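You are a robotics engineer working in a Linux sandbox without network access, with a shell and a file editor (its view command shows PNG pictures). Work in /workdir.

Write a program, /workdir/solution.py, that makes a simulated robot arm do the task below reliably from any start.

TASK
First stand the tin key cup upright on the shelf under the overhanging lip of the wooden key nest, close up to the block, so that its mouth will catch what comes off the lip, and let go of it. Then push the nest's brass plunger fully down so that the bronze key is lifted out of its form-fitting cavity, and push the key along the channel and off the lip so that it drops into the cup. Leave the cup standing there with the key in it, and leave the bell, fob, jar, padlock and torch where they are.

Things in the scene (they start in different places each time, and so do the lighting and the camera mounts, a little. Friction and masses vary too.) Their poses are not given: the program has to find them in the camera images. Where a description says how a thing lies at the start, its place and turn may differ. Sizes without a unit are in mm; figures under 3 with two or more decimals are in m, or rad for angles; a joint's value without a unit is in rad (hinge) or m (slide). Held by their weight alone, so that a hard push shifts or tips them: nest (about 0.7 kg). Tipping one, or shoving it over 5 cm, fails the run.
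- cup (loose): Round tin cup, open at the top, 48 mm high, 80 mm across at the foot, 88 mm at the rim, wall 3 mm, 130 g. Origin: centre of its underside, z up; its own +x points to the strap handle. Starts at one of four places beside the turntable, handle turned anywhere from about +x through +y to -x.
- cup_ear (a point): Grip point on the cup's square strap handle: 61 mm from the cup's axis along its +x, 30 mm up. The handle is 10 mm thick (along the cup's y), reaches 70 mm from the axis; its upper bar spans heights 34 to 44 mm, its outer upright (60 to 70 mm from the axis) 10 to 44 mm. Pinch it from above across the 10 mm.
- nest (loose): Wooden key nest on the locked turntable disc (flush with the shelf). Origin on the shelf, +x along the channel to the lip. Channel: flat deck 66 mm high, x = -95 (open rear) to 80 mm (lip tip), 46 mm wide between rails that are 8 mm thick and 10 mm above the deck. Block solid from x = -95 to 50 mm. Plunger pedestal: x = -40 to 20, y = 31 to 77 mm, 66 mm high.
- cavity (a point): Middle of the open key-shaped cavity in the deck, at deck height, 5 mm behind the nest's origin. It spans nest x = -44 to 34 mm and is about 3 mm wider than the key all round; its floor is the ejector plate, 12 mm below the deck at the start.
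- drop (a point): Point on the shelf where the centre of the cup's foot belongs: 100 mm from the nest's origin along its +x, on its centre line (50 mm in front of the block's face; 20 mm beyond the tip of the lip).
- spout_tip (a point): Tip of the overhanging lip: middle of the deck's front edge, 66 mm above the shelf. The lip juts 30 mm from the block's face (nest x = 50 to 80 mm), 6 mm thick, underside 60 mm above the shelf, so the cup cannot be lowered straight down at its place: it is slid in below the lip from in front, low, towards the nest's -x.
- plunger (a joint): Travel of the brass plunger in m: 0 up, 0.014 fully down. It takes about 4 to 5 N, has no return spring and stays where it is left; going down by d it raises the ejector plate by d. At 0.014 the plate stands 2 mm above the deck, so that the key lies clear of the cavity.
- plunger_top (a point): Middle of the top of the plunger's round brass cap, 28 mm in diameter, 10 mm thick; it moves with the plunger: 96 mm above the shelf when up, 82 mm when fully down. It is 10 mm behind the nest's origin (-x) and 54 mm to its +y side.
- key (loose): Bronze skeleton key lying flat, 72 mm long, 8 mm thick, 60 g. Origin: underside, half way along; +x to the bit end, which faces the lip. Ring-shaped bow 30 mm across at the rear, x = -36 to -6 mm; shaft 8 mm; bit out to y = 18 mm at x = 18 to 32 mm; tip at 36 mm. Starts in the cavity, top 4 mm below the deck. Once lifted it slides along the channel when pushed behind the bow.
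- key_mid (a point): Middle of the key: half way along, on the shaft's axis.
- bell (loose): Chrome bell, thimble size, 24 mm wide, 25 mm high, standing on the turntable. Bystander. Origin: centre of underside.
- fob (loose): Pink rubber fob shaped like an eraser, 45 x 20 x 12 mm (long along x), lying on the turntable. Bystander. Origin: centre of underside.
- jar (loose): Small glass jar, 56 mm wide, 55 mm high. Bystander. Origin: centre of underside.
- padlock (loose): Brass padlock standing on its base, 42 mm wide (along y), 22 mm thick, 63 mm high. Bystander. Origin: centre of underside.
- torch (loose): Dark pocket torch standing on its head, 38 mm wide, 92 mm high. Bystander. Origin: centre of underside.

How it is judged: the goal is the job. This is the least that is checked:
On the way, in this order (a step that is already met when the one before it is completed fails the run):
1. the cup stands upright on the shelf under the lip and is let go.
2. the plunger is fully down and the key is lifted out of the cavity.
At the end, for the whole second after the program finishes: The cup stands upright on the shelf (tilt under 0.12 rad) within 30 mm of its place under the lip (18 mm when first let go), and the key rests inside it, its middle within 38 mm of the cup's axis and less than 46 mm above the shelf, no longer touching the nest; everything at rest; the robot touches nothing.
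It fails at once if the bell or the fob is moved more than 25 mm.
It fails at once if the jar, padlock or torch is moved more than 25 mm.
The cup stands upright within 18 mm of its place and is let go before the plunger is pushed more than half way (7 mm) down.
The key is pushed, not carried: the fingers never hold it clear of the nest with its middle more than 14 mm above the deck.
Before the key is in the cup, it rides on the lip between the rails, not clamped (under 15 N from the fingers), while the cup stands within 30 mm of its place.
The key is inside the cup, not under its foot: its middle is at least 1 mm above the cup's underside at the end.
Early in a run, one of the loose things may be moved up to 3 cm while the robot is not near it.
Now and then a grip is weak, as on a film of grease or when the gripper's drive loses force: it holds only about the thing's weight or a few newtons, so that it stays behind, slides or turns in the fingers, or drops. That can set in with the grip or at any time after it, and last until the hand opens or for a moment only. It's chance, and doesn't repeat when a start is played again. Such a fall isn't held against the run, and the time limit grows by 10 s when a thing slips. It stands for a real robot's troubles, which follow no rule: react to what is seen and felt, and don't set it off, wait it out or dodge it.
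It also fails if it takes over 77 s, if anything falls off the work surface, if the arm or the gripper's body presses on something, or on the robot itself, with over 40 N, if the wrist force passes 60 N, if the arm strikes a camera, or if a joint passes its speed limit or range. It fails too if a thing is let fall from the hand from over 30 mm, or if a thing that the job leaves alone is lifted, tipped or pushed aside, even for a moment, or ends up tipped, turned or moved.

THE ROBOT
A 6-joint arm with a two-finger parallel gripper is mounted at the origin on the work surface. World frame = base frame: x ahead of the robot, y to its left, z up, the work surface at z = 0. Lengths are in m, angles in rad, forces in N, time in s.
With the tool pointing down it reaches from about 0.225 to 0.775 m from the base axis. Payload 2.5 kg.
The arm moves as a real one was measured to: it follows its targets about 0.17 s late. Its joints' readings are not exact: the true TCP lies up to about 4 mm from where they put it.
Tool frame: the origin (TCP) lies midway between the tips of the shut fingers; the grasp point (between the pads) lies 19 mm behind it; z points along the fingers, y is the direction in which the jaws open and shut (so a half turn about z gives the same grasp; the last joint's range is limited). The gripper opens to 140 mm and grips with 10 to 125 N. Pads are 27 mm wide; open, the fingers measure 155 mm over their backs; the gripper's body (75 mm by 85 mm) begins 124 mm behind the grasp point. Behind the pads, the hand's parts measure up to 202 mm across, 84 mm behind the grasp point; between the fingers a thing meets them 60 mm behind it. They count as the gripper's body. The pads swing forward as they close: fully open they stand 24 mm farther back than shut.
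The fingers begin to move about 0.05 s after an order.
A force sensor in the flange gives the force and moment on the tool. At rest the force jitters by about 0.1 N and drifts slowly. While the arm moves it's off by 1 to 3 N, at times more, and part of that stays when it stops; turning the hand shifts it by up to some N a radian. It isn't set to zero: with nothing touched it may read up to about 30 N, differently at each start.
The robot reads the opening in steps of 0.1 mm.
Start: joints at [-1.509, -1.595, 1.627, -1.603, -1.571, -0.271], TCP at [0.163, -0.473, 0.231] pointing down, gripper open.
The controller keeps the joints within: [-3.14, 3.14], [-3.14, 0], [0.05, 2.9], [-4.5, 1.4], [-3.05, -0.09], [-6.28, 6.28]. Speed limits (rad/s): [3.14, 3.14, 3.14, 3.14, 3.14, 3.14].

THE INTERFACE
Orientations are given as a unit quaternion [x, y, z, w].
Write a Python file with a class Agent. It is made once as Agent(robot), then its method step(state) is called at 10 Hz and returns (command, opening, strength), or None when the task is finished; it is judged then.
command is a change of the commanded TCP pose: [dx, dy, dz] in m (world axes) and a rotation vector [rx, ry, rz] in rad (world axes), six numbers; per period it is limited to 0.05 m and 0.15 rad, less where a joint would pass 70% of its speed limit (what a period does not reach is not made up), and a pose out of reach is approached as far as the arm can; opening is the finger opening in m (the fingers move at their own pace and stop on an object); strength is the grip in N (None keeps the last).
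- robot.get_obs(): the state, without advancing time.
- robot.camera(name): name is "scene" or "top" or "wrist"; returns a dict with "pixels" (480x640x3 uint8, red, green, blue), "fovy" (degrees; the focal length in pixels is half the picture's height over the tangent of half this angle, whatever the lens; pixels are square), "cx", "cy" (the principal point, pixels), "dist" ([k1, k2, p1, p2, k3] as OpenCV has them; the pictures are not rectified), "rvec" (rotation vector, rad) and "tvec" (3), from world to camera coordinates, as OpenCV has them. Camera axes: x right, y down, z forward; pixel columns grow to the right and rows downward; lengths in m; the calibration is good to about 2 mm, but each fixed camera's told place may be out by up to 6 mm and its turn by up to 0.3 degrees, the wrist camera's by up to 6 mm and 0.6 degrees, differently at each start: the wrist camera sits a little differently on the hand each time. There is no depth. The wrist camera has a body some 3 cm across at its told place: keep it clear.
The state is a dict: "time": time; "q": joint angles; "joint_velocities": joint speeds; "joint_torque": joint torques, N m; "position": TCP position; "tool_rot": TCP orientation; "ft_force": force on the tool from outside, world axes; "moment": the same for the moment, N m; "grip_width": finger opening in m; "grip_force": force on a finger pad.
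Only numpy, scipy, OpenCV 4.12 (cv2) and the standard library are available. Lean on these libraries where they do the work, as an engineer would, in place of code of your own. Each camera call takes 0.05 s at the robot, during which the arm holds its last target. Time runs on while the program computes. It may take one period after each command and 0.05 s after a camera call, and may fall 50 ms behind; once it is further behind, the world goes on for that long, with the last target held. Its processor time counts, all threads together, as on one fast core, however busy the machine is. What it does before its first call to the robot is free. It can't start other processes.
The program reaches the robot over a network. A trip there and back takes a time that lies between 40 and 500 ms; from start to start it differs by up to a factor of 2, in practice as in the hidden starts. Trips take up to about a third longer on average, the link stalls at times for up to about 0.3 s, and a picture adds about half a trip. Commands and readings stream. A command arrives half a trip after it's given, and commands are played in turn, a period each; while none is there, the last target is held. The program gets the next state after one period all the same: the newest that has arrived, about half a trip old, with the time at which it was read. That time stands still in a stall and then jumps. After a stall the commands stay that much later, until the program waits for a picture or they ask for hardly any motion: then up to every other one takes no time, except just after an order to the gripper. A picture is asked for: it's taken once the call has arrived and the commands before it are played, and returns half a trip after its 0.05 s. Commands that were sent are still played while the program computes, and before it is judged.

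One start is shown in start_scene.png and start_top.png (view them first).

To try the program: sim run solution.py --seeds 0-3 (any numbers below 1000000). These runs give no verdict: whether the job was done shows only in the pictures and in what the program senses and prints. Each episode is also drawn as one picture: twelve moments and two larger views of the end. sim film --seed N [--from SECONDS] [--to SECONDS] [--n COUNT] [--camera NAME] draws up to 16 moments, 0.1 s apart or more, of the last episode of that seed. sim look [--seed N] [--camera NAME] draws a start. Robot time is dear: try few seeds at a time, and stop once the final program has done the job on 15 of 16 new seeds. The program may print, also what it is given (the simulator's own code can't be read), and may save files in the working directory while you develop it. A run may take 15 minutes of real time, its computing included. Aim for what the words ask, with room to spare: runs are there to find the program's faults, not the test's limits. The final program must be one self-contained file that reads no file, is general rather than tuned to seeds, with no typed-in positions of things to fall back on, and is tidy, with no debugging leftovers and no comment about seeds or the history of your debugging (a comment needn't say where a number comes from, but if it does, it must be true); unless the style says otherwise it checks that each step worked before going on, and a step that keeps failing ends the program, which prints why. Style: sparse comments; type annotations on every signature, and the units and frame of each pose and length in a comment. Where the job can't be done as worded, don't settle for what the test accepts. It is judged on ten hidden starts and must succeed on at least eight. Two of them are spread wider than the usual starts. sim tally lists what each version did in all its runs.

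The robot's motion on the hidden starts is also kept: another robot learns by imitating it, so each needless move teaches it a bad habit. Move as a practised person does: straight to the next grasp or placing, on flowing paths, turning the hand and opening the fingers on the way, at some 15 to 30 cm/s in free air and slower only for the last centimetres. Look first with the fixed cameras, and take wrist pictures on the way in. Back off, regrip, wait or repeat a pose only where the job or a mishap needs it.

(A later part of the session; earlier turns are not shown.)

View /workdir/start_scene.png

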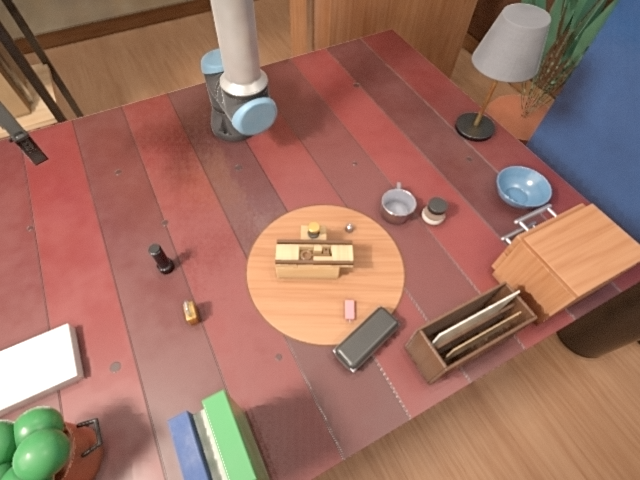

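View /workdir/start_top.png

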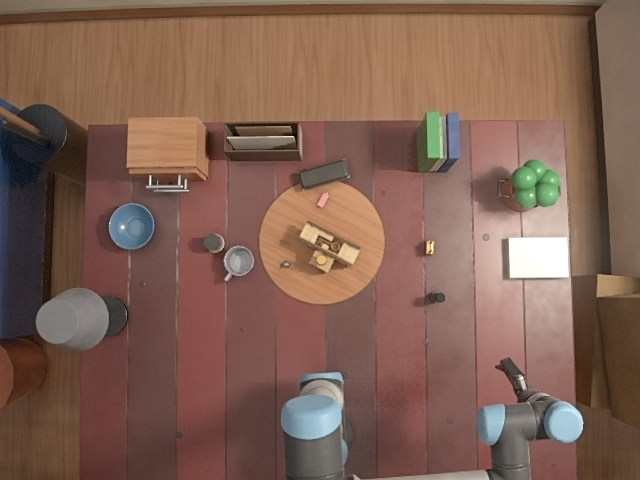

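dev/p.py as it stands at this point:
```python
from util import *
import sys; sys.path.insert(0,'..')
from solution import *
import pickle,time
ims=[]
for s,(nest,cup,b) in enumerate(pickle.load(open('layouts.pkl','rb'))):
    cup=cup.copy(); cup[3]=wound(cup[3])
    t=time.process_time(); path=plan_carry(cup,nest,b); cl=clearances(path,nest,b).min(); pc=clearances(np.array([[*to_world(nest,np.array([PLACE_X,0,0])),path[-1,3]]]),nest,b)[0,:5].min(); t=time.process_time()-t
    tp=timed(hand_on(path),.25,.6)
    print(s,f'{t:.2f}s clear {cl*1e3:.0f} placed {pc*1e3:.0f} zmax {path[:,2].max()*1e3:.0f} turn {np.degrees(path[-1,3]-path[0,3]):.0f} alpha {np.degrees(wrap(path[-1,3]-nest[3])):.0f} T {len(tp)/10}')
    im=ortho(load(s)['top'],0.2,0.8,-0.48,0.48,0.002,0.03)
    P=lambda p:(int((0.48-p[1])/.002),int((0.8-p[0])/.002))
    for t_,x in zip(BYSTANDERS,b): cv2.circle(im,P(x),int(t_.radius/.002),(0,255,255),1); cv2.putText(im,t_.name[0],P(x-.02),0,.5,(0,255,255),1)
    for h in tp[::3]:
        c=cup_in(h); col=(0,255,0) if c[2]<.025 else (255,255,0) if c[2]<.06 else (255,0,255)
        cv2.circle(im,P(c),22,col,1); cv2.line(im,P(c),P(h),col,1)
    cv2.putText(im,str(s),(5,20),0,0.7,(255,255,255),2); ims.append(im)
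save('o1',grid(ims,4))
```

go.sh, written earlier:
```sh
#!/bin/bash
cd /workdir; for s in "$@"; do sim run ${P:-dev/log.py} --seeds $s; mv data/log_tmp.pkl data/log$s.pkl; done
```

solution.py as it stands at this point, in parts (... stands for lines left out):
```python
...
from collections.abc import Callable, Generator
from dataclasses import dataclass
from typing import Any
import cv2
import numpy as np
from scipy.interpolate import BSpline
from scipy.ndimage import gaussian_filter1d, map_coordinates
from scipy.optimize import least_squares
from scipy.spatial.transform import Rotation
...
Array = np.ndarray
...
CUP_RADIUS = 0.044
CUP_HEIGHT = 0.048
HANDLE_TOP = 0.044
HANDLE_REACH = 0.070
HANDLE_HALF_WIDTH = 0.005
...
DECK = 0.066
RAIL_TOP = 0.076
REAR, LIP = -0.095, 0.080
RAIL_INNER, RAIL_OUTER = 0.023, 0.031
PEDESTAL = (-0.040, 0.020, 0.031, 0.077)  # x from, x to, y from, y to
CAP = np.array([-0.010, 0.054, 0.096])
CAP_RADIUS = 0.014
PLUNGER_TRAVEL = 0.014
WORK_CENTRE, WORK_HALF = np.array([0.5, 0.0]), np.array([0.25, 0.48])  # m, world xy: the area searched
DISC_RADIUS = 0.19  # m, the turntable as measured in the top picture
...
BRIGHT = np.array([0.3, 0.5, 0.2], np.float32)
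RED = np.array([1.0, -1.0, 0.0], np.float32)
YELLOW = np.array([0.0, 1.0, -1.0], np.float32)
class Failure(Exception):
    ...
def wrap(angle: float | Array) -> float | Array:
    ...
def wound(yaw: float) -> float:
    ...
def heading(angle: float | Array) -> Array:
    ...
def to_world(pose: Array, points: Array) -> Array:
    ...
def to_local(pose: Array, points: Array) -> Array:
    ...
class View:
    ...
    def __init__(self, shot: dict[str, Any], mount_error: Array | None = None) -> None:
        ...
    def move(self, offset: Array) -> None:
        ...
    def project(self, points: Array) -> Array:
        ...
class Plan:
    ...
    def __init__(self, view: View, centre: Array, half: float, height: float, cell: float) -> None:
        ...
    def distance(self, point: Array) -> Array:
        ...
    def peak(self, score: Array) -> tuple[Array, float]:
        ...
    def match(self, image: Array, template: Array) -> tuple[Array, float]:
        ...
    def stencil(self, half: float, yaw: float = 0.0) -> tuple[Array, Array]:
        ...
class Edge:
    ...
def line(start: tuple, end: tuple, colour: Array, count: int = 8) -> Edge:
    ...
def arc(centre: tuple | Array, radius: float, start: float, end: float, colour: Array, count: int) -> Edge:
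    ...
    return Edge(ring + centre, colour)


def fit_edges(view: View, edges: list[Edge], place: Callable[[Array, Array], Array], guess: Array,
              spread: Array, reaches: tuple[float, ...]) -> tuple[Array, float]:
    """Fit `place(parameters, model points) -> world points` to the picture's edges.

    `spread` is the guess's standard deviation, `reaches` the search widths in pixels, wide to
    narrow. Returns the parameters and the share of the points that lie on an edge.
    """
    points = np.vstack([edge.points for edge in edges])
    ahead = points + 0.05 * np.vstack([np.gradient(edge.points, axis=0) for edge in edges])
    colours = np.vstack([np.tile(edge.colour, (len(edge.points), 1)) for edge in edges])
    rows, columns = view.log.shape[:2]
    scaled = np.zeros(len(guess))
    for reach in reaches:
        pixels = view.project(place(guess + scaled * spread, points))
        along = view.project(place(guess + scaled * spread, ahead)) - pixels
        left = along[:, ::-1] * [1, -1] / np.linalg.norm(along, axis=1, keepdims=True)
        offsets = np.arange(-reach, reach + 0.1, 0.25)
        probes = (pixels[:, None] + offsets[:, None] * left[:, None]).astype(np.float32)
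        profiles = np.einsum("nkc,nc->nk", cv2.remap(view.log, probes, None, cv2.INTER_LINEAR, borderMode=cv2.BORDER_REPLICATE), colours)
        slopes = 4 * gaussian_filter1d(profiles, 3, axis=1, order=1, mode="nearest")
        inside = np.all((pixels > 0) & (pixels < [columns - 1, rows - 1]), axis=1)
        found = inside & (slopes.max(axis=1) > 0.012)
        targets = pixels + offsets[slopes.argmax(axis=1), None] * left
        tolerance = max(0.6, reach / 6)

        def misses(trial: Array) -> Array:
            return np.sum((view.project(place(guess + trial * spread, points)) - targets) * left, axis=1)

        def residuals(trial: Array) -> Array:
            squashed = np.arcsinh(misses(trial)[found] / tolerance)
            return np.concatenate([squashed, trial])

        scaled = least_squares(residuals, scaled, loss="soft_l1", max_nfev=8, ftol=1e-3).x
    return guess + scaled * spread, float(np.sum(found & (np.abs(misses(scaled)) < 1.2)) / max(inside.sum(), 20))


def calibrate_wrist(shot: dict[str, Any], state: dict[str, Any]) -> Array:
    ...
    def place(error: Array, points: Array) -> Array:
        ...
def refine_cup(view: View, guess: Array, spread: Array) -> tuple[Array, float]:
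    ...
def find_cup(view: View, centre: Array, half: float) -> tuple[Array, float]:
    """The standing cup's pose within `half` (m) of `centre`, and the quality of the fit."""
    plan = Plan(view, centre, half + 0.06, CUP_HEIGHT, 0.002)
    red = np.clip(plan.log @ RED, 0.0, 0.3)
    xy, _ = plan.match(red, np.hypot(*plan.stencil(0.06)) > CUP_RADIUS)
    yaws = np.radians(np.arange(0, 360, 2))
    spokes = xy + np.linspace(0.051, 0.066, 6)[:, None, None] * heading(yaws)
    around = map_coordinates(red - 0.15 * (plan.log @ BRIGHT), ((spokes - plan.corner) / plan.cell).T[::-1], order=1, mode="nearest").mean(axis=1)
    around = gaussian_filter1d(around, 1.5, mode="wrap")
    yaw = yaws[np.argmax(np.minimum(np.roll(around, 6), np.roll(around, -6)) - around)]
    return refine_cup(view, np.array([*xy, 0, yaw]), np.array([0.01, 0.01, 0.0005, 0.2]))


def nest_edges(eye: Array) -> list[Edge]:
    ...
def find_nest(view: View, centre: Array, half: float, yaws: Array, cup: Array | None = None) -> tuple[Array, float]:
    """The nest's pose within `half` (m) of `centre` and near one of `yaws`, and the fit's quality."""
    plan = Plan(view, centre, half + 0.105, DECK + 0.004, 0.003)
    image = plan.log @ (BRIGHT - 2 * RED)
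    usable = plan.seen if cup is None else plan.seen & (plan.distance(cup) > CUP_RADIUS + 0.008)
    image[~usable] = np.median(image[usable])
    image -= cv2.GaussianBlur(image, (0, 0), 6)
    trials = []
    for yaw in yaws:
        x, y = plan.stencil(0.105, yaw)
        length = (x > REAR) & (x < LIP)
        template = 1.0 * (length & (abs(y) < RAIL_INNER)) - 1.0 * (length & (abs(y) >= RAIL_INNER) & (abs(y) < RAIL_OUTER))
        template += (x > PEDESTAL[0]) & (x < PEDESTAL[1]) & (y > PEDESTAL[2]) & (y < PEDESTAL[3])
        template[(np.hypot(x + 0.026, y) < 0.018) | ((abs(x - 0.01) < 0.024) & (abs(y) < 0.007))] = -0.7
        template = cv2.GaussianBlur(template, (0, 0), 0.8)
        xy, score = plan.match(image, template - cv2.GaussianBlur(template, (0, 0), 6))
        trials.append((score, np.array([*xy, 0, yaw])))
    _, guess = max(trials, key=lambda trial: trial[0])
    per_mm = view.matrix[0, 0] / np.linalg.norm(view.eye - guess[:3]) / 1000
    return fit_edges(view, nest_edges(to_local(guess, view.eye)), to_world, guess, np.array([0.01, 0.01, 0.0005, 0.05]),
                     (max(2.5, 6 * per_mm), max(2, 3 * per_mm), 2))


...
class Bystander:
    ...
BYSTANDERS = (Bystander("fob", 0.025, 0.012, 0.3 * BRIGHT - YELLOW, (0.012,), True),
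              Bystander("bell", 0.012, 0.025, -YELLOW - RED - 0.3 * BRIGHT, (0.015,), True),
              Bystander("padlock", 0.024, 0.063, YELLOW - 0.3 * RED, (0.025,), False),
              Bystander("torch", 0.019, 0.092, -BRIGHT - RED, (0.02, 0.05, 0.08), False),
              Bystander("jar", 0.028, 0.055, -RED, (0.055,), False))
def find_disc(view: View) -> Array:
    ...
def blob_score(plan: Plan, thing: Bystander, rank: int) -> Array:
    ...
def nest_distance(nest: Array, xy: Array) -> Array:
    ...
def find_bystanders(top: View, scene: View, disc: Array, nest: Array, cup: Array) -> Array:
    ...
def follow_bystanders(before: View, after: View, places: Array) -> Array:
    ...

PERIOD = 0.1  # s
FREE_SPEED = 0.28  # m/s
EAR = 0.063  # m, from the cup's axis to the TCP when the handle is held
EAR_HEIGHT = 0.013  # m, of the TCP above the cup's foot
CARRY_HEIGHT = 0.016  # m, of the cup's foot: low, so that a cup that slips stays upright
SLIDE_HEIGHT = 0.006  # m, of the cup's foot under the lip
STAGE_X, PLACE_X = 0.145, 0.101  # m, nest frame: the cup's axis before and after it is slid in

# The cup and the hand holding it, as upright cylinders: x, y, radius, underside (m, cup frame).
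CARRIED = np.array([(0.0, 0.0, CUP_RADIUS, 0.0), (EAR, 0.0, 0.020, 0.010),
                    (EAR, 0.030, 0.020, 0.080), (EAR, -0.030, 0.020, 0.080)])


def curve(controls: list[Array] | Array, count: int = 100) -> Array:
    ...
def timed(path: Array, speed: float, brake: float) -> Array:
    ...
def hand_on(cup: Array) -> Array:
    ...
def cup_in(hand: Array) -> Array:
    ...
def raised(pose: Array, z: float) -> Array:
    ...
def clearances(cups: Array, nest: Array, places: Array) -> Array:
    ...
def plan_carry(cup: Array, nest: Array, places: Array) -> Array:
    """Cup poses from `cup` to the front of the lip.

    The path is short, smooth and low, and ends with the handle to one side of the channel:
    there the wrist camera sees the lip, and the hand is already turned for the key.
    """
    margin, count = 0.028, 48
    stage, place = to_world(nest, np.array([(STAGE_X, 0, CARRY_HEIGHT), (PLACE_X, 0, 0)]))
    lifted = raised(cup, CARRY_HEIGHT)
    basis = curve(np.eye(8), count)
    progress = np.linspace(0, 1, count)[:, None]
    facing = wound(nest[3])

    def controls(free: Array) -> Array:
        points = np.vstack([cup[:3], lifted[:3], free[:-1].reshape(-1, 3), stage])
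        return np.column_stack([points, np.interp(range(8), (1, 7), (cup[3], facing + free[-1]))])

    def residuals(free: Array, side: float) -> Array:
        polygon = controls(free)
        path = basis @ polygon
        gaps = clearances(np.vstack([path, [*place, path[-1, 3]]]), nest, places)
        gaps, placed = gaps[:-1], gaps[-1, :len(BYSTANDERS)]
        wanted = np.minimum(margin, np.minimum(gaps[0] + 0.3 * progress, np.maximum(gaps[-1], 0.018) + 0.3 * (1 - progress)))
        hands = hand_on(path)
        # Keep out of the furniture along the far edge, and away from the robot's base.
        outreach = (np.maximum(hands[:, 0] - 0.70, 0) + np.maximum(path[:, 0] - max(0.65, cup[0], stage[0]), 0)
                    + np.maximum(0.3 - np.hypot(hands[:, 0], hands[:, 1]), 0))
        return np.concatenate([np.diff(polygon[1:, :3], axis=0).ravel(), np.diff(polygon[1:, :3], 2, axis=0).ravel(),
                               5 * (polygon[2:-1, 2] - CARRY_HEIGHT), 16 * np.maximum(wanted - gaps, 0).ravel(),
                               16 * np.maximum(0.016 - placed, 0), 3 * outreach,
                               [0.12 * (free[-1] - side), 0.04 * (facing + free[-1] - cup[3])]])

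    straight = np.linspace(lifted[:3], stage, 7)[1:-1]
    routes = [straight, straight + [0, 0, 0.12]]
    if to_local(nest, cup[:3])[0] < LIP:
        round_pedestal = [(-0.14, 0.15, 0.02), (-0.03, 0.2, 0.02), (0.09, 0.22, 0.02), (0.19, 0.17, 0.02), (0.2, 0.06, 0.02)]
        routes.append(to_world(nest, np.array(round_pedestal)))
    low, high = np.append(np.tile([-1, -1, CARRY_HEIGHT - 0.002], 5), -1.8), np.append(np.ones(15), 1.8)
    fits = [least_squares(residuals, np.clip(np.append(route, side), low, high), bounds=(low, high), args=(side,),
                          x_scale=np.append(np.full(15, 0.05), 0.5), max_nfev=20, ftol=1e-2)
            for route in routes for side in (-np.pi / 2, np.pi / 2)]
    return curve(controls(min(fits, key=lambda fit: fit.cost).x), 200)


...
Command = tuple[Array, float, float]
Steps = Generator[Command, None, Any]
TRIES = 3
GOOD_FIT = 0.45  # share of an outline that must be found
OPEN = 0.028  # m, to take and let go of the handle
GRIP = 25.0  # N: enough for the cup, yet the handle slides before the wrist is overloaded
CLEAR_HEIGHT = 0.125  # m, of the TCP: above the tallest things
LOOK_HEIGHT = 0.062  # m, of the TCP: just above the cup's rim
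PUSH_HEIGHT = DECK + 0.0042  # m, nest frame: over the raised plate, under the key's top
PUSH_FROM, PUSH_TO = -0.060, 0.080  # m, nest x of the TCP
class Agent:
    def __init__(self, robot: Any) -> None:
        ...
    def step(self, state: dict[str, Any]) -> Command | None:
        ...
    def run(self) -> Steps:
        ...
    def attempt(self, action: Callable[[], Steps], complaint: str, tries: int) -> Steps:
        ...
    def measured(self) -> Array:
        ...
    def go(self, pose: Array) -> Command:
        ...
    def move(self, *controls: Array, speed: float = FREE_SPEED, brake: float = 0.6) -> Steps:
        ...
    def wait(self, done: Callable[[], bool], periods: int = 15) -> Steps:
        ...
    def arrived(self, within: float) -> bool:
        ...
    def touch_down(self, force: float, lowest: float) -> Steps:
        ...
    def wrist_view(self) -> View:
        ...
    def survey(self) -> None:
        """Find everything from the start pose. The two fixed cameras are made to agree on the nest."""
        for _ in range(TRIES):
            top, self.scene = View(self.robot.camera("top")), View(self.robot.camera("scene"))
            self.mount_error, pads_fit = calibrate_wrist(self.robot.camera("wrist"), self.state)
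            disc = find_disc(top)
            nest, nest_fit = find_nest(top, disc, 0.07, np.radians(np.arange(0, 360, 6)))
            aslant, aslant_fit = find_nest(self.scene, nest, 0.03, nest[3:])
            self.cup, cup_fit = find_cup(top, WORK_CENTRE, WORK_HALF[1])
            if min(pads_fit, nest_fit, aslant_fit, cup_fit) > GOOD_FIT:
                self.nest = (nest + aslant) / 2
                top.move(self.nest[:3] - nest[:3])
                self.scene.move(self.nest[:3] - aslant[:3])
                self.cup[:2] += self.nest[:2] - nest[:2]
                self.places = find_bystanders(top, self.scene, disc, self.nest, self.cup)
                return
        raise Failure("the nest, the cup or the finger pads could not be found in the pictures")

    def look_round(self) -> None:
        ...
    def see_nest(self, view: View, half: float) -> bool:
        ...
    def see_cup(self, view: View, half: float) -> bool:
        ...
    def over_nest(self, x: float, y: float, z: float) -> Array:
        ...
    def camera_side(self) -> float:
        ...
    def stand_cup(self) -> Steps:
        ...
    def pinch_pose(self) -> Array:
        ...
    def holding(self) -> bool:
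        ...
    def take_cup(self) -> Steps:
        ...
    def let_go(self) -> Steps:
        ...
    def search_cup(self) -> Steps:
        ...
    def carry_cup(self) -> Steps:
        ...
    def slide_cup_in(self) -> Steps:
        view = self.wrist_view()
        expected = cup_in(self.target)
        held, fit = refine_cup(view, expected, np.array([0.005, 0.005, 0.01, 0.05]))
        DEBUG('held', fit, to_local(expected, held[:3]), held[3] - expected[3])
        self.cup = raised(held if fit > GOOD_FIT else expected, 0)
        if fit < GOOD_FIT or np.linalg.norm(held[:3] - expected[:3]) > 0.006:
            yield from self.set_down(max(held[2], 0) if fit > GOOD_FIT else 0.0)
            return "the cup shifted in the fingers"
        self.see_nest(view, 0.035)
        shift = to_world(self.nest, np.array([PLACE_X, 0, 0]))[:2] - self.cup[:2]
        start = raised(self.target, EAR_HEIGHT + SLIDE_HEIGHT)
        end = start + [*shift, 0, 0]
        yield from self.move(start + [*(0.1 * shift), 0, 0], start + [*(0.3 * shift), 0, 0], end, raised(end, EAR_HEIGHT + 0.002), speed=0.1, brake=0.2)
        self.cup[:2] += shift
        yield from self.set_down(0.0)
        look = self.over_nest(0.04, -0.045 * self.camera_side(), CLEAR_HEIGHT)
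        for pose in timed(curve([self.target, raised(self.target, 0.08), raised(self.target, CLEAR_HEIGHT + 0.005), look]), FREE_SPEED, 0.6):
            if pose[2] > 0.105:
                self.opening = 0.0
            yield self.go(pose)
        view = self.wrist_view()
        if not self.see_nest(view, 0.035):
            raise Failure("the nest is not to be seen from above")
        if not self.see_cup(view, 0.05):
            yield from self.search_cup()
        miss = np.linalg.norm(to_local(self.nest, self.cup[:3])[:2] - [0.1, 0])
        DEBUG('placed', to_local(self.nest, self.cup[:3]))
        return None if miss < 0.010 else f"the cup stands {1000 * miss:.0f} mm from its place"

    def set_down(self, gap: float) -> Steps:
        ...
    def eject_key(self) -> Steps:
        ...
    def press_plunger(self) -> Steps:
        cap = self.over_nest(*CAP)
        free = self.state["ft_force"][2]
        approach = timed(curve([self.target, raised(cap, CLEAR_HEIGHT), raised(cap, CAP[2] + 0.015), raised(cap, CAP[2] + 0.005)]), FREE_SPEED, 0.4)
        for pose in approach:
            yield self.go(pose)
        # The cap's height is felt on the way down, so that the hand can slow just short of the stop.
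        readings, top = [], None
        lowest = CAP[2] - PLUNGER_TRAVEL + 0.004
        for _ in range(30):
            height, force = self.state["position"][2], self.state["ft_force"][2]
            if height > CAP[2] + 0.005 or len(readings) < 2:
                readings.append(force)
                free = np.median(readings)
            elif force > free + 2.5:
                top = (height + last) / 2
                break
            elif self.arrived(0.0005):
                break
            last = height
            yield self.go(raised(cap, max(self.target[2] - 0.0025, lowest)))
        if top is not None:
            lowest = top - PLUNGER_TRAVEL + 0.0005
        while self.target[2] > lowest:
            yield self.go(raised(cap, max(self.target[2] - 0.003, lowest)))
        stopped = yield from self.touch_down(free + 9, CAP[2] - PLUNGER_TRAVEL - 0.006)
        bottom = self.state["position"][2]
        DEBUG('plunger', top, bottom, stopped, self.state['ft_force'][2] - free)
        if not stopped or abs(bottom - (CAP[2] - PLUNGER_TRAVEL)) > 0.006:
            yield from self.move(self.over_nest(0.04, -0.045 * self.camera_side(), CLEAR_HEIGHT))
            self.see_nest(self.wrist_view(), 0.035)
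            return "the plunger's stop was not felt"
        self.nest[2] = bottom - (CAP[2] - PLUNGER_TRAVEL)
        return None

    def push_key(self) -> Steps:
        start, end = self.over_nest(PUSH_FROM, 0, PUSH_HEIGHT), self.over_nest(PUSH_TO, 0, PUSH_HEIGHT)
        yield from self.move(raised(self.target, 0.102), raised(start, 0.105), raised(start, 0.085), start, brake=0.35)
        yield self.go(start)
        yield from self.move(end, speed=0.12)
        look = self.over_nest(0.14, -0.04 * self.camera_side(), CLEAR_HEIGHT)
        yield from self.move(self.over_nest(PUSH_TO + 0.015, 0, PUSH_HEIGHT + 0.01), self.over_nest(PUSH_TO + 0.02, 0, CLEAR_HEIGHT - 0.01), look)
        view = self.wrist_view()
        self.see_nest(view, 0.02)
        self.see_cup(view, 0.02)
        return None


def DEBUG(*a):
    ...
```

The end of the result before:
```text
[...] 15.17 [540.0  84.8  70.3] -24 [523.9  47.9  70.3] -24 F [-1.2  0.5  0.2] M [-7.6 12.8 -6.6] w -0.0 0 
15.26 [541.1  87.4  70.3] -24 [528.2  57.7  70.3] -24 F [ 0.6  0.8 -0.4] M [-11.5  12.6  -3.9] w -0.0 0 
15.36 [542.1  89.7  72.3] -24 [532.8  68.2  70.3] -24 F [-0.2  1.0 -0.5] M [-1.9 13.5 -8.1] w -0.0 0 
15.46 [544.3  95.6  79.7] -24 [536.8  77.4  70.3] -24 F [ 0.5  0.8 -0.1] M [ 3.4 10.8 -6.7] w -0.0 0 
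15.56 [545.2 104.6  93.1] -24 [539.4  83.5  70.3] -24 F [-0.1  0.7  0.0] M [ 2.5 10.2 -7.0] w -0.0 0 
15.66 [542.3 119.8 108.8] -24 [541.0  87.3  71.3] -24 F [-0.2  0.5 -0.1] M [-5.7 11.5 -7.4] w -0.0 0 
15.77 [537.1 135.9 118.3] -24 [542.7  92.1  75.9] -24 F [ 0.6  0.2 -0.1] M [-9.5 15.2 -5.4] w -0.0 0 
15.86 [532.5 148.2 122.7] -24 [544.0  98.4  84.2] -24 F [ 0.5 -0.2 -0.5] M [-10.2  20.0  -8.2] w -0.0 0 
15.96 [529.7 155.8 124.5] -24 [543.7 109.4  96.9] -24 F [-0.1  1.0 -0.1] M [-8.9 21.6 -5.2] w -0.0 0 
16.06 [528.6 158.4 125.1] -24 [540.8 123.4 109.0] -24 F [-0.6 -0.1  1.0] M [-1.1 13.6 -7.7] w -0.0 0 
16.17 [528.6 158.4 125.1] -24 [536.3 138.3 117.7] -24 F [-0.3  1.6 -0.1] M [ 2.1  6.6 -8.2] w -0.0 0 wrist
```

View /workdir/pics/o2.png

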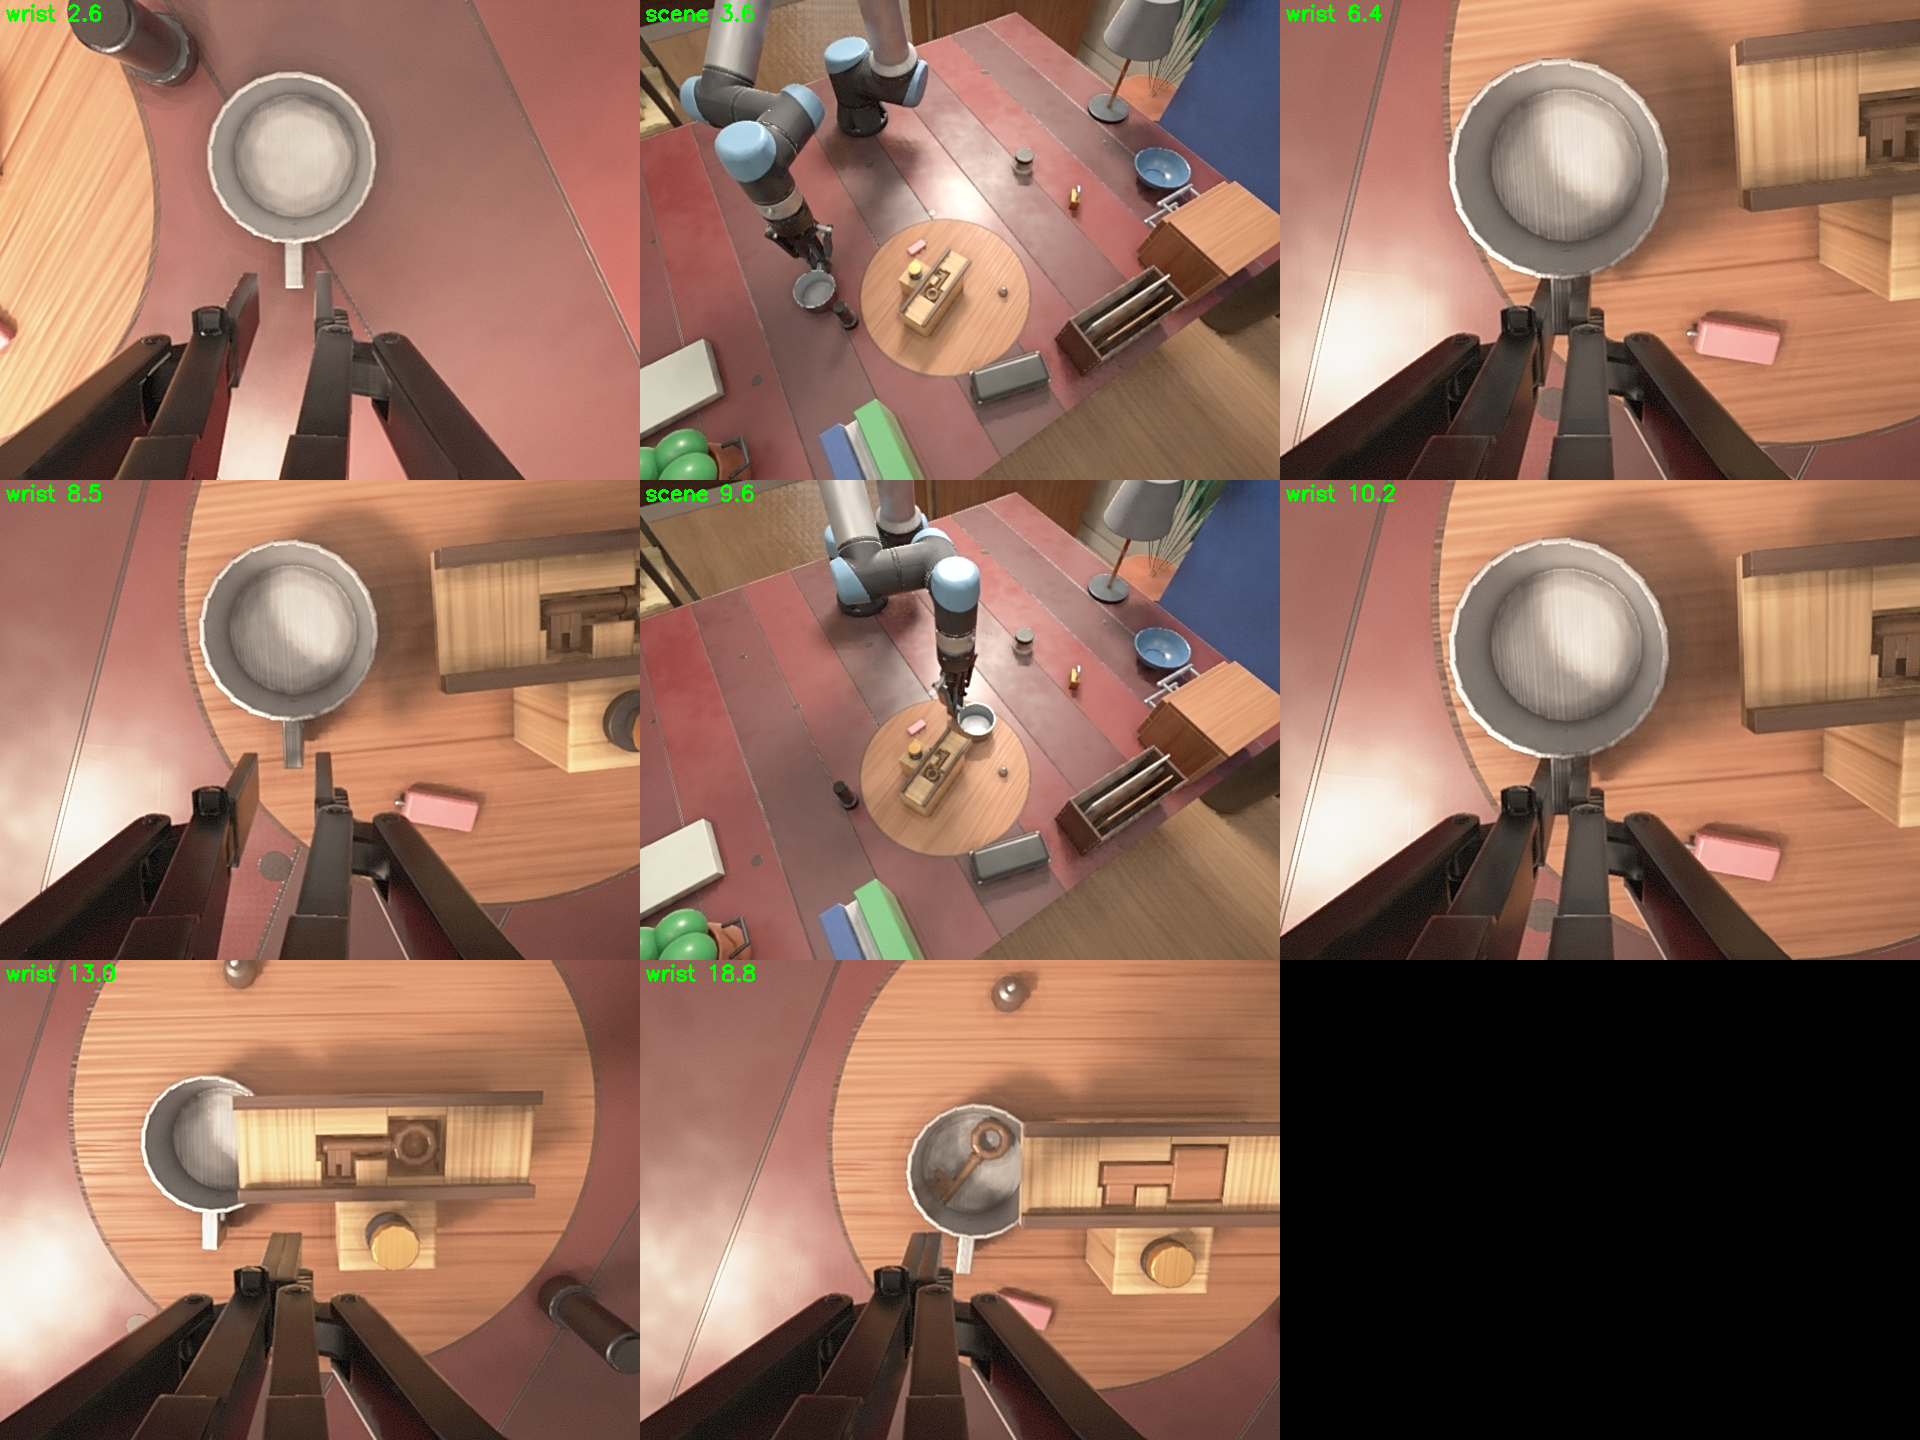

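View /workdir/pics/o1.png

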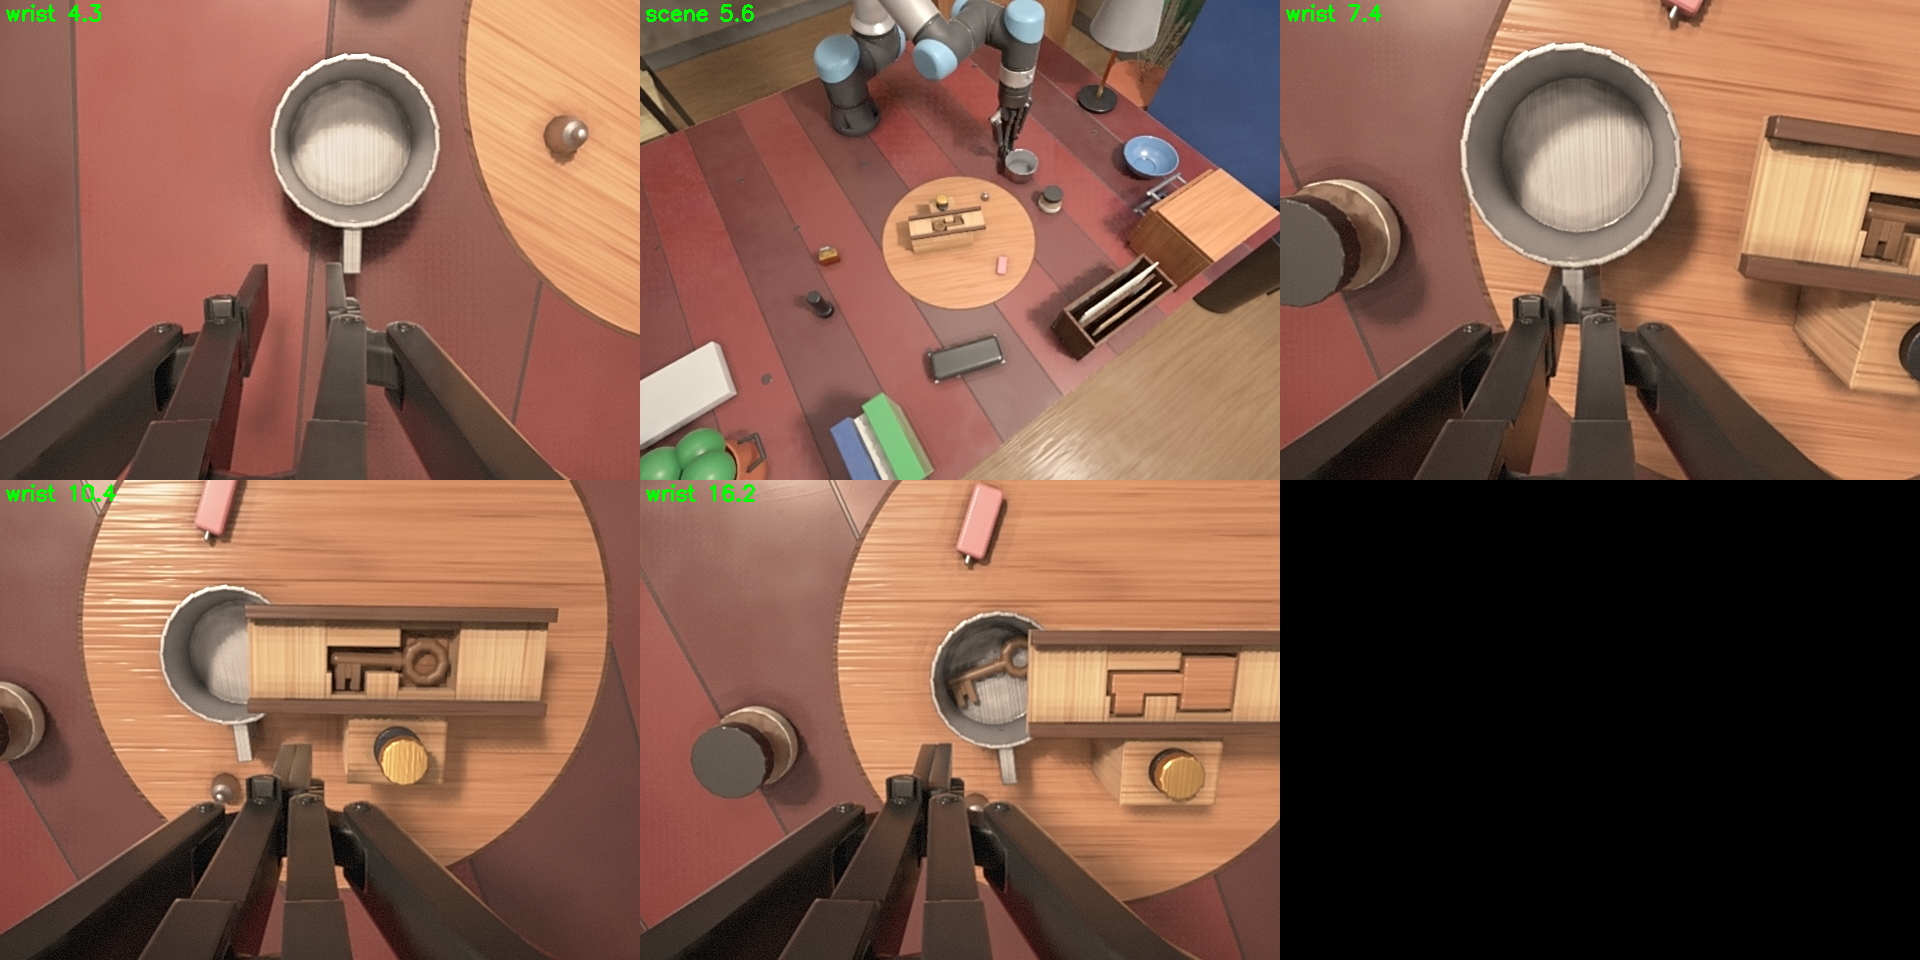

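```bash
cd /workdir; sim film --seed 1 --from 17.5 --to 18.7 --n 12 --camera wrist
```

```text
picture: /workdir/pics/part_0_1.png
```

View /workdir/pics/part_0_1.png

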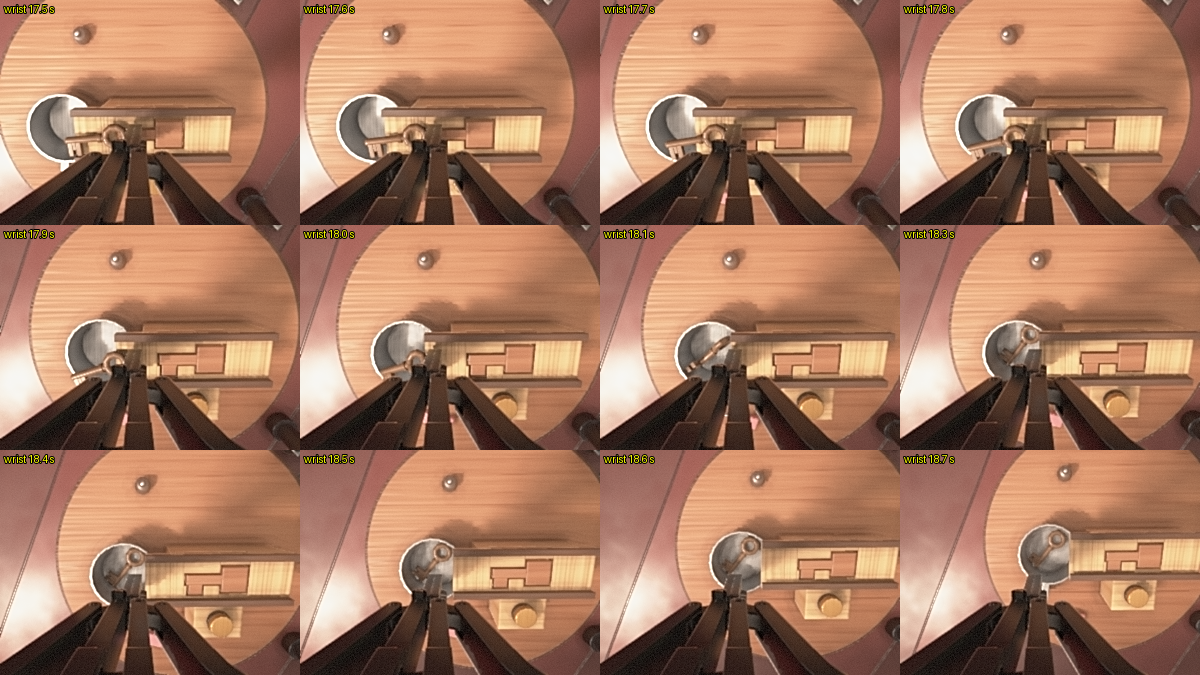

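```bash
cd /workdir; python3 - <<'E'
s=open('solution.py').read()
def rep(a,b,n=1):
    global s
    assert s.count(a)>=1,a
    s=s.replace(a,b)
rep("np.array([0.01, 0.01, 0.0005, 0.05])","np.array([0.01, 0.01, 0, 0.05])")
rep("np.array([0.01, 0.01, 0.0005, 0.2])","np.array([0.01, 0.01, 0, 0.2])")
rep("    `spread` is the guess's standard deviation, `reaches` the search widths in pixels, wide to\n    narrow.","    `spread` is the guess's standard deviation (0 fixes a parameter), `reaches` the search widths\n    in pixels, wide to narrow.")
rep("STAGE_X, PLACE_X = 0.145, 0.101","STAGE_X, PLACE_X = 0.145, 0.103")
rep("16 * np.maximum(0.016 - placed, 0)","24 * np.maximum(0.018 - placed, 0)")
a=s.index("    low, high = np.append(np.tile"); b=s.index("    return curve(controls(min(")
s=s[:a]+'''    fits = []
    for side in (-1, 1):
        turns = sorted(side * np.radians([50, 100]))
        bounds = np.append(np.tile([-1, -1, CARRY_HEIGHT - 0.002], 5), turns[0]), np.append(np.ones(15), turns[1])
        fits += [least_squares(residuals, np.append(route, side * 1.2), bounds=bounds, args=(side * np.pi / 2,),
                               x_scale=np.append(np.full(15, 0.05), 0.5), max_nfev=25, ftol=5e-3) for route in routes]
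'''+s[b:]
rep('''            self.mount_error, pads_fit = calibrate_wrist(self.robot.camera("wrist"), self.state)
''','''            shot = self.robot.camera("wrist")
            self.mount_error, pads_fit = calibrate_wrist(shot, self.state)
            seen = View(shot, self.mount_error)
            self.tcp = seen.rot.apply(self.state["position"]) + seen.shift  # m, wrist camera frame
''')
rep('''        expected = cup_in(self.target)
        held, fit = refine_cup(view, expected, np.array([0.005, 0.005, 0.01, 0.05]))
        DEBUG('held', fit, to_local(expected, held[:3]), held[3] - expected[3])
        self.cup = raised(held if fit > GOOD_FIT else expected, 0)
        if fit < GOOD_FIT or np.linalg.norm(held[:3] - expected[:3]) > 0.006:
            yield from self.set_down(max(held[2], 0) if fit > GOOD_FIT else 0.0)
            return "the cup shifted in the fingers"
        self.see_nest(view, 0.035)
        shift = to_world(self.nest, np.array([PLACE_X, 0, 0]))[:2] - self.cup[:2]
''','''        # The picture is taken while the arm still lags behind its target.
        tcp = view.rot.inv().apply(self.tcp - view.shift)
        up = view.rot.inv().apply([0, -1, 0])
        expected = cup_in(np.array([*tcp, np.arctan2(up[1], up[0])]))
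        held, fit = refine_cup(view, expected, np.array([0.005, 0.005, 0.01, 0]))
        DEBUG('held', fit, to_local(expected, held[:3]), self.target[:3] - tcp)
        if fit < GOOD_FIT or np.linalg.norm(held[:3] - expected[:3]) > 0.006:
            self.cup = raised(held if fit > GOOD_FIT else expected, 0)
            yield from self.set_down(max(held[2], 0) if fit > GOOD_FIT else 0.0)
            return "the cup shifted in the fingers"
        self.cup = raised(held, 0)
        self.see_nest(view, 0.035)
        place = to_world(self.nest, np.array([PLACE_X, 0, 0]))
        shift = (place - cup_in(self.target)[:3] - (held - expected)[:3])[:2]
''')
rep("        self.cup[:2] += shift\n","        self.cup[:2] = place[:2]\n")
rep("lowest = top - PLUNGER_TRAVEL + 0.0005","lowest = top - PLUNGER_TRAVEL - 0.0005")
rep("self.over_nest(PUSH_FROM, 0, PUSH_HEIGHT), self.over_nest(PUSH_TO, 0, PUSH_HEIGHT)","self.over_nest(PUSH_FROM, -0.003, PUSH_HEIGHT), self.over_nest(PUSH_TO, 0.004, PUSH_HEIGHT)")
rep("self.move(end, speed=0.12)","self.move(end, speed=0.12, brake=0.06)")
rep("self.over_nest(0.14, -0.04","self.over_nest(0.19, -0.04")
rep("        self.see_nest(view, 0.02)\n","")
open('solution.py','w').write(s)
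E
cd dev; OMP_NUM_THREADS=1 python3 p.py; cd ..; dev/go.sh 1 4 15 19
```

```text
0 0.25s clear 21 placed 18 zmax 17 turn -125 alpha 66 T 2.7
1 0.21s clear 21 placed 23 zmax 18 turn 50 alpha 84 T 2.3
2 0.13s clear 16 placed 26 zmax 16 turn 99 alpha 87 T 2.1
3 0.15s clear 21 placed 27 zmax 16 turn 59 alpha 83 T 2.1
4 0.09s clear 21 placed 18 zmax 16 turn 26 alpha -68 T 1.8
5 0.29s clear 21 placed 35 zmax 19 turn 141 alpha 67 T 3.2
6 0.35s clear 21 placed 18 zmax 41 turn 48 alpha -68 T 2.5
7 0.39s clear 21 placed 18 zmax 21 turn 133 alpha 82 T 3.2
8 0.11s clear 21 placed 22 zmax 16 turn -63 alpha 97 T 1.3
9 0.21s clear 21 placed 22 zmax 18 turn 44 alpha -91 T 1.7
10 0.12s clear 21 placed 18 zmax 16 turn -63 alpha -81 T 1.8
11 0.34s clear 20 placed 19 zmax 42 turn -4 alpha 65 T 1.6
12 0.12s clear 21 placed 22 zmax 16 turn 17 alpha 88 T 1.6
13 0.37s clear 21 placed 17 zmax 26 turn 49 alpha 90 T 2.9
14 0.12s clear 21 placed 18 zmax 16 turn 56 alpha 72 T 1.3
15 0.34s clear 16 placed 42 zmax 53 turn -23 alpha 50 T 3.5
16 0.37s clear 21 placed 34 zmax 31 turn 52 alpha -89 T 2.7
17 0.10s clear 21 placed 25 zmax 16 turn -76 alpha 98 T 1.5
18 0.09s clear 21 placed 18 zmax 16 turn -126 alpha 70 T 2.2
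19 0.31s clear 10 placed 17 zmax 41 turn -15 alpha -89 T 3.2
20 0.40s clear 21 placed 37 zmax 16 turn -8 alpha 52 T 2.8
21 0.18s clear 21 placed 18 zmax 52 turn -55 alpha 64 T 1.5
22 0.30s clear 21 placed 18 zmax 20 turn 37 alpha 71 T 2.9
23 0.17s clear 21 placed 23 zmax 16 turn 68 alpha 82 T 2.1
seed 1: ran (22.16 s, 0.62 s of it while the program computed)
  peaks (forces smoothed over 0.04 s; joint_speed as a share of its limit): {'wrist_N': 20.59, 'joint_speed': 0.24}
  printed:
    cup 1.0 [ 0.4817 -0.3146  0.      2.6093] [ 0.0015 -0.0032  0.     -0.0006]
    nest 0.875 [ 0.6156 -0.0804  0.      2.0211] [0. 0. 0.] 0.0004
    places [0. 0. 0. 0. 0. 0. 0. 0. 0. 0.]
    held 0.6053 [ 0.0009 -0.0003 -0.0109] [ 0.0111  0.0009 -0.0005]
    8.9 s: the cup shifted in the fingers
    cup 0.9211 [0.5519 0.0498 0.     3.4926] [0.011  0.0018 0.     6.3049]
    nest 0.9219 [ 0.6147 -0.0805  0.      2.0223] [0.0003 0.0009 0.    ] 0.0012
    places [0.    0.    0.    0.    0.    0.    0.    0.002 0.    0.   ]
    held 0.8553 [ 0.0002 -0.0003 -0.0006] [ 0.0002 -0.      0.0041]
    nest 0.7551 [ 0.6153 -0.0852  0.      2.0262] [-0.0045  0.0015  0.    ] 0.0039
    nest 0.7109 [ 0.6164 -0.0844  0.      2.0127] [ 0.0003 -0.0014  0.    ] -0.0136
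    cup 0.7763 [0.571  0.008  0.     3.4935] [0.001  0.0007 0.     6.2892]
    placed [0.1029 0.0015 0.    ]
    plunger 0.0977 0.0826 True 13.776
    cup 0.8421 [0.5704 0.0067 0.     3.4825] [-0.0006 -0.0014  0.     -0.0109]
    Done: the key lies in the cup.
seed 1 drawn, picture: /workdir/pics/film_30_1.png
1 run
seed 4: ran (21.81 s, 0.41 s of it while the program computed)
  peaks (forces smoothed over 0.04 s; joint_speed as a share of its limit): {'wrist_N': 21.84, 'joint_speed': 0.48}
  printed:
    cup 0.9737 [0.3883 0.3636 0.     5.802 ] [ 0.0189 -0.0068  0.      0.0049]
    nest 0.7344 [ 0.5197 -0.0546  0.      1.1625] [-0.0004 -0.001   0.    ] 0.01
    places [-0.002  0.     0.     0.     0.     0.     0.     0.     0.     0.   ]
    held 0.8421 [ 0.0006 -0.0005 -0.0124] [ 0.0058 -0.0079  0.    ]
    8.6 s: the cup shifted in the fingers
    cup 0.8289 [0.5824 0.0779 0.     6.2187] [ 0.0101 -0.0092  0.      6.2954]
    nest 0.7578 [ 0.5201 -0.0549  0.      1.1591] [-0.0001 -0.0004  0.    ] -0.0034
    places [0. 0. 0. 0. 0. 0. 0. 0. 0. 0.]
    held 0.7763 [ 0.0001 -0.0006 -0.0018] [ 0.0001 -0.      0.0041]
    nest 0.7241 [ 0.5277 -0.054   0.      1.1408] [ 0.0038 -0.0067  0.    ] -0.0183
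    nest 0.7266 [ 0.5235 -0.0512  0.      1.1441] [0.0008 0.005  0.    ] 0.0033
    cup 0.6974 [0.5718 0.0403 0.     6.2248] [0.0012 0.0007 0.     6.2967]
    placed [ 0.1033 -0.0061  0.    ]
    plunger 0.0954 0.082 True 16.5106
    cup 0.8026 [0.5699 0.0403 0.     6.2105] [-0.0019  0.      0.     -0.0143]
    Done: the key lies in the cup.
seed 4 drawn, picture: /workdir/pics/film_31_4.png
1 run
seed 15: ran (18.95 s, 0.55 s of it while the program computed)
  peaks (forces smoothed over 0.04 s; joint_speed as a share of its limit): {'wrist_N': 21.12, 'joint_speed': 0.41}
  printed:
    cup 0.9868 [ 0.52   -0.4235  0.      2.3942] [-0.0007  0.0029  0.     -0.003 ]
    nest 0.9375 [0.5444 0.1071 0.     1.1139] [-0.0001 -0.      0.    ] -0.0006
    places [0. 0. 0. 0. 0. 0. 0. 0. 0. 0.]
    held 0.8026 [-0.0005 -0.0004 -0.0018] [-0.0092  0.0028 -0.0049]
    nest 0.6 [0.5324 0.1139 0.     1.0357] [0.0008 0.0137 0.    ] -0.0782
    nest 0.6719 [0.5375 0.1114 0.     1.1285] [ 0.0004 -0.0056  0.    ] 0.0928
    cup 0.7237 [0.5843 0.2027 0.     1.9796] [-0.0007  0.0002  0.      6.2691]
    placed [ 0.1025 -0.0032  0.    ]
    plunger 0.0952 0.0821 True 18.0102
    cup 0.7763 [0.5831 0.2038 0.     1.983 ] [-0.0012  0.0011  0.      0.0035]
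    Done: the key lies in the cup.
seed 15 drawn, picture: /workdir/pics/film_32_15.png
1 run
seed 19: ran (24.61 s, 0.63 s of it while the program computed)
  peaks (forces smoothed over 0.04 s; joint_speed as a share of its limit): {'wrist_N': 19.42, 'joint_speed': 0.56}
  printed:
    cup 0.9605 [ 0.4541 -0.3204  0.      6.1137] [ 0.0005 -0.0005  0.     -0.0247]
    nest 0.8672 [ 0.5534 -0.0783  0.      1.1354] [ 0.0005 -0.0006  0.    ] -0.0052
    places [0.    0.002 0.    0.    0.    0.    0.    0.    0.    0.   ]
    held 0.6842 [ 0.0024  0.0003 -0.0147] [ 0.0084 -0.0067 -0.003 ]
    11.2 s: the cup shifted in the fingers
    cup 0.9079 [0.6161 0.0527 0.     5.8353] [ 0.0081 -0.0058  0.      6.2685]
    nest 0.8438 [ 0.5529 -0.0786  0.      1.1378] [-0.0004  0.0002  0.    ] 0.0024
    places [0. 0. 0. 0. 0. 0. 0. 0. 0. 0.]
    held 0.8158 [ 0.0006  0.0002 -0.0003] [ 0.0001 -0.      0.0039]
    nest 0.52 [ 0.5433 -0.0757  0.      1.0199] [-0.0014  0.01    0.    ] -0.1178
    nest 0.8203 [ 0.5509 -0.0808  0.      1.1264] [-0.0004 -0.0092  0.    ] 0.1064
    cup 0.7763 [0.5974 0.0119 0.     5.8241] [ 0.0002 -0.0002  0.      6.2672]
    placed [ 0.1037 -0.0021  0.    ]
    plunger 0.0954 0.0822 True 17.5126
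    cup 0.8421 [0.597  0.0129 0.     5.8137] [-0.0005  0.001   0.     -0.0104]
    Done: the key lies in the cup.
seed 19 drawn, picture: /workdir/pics/film_33_19.png
1 run
```

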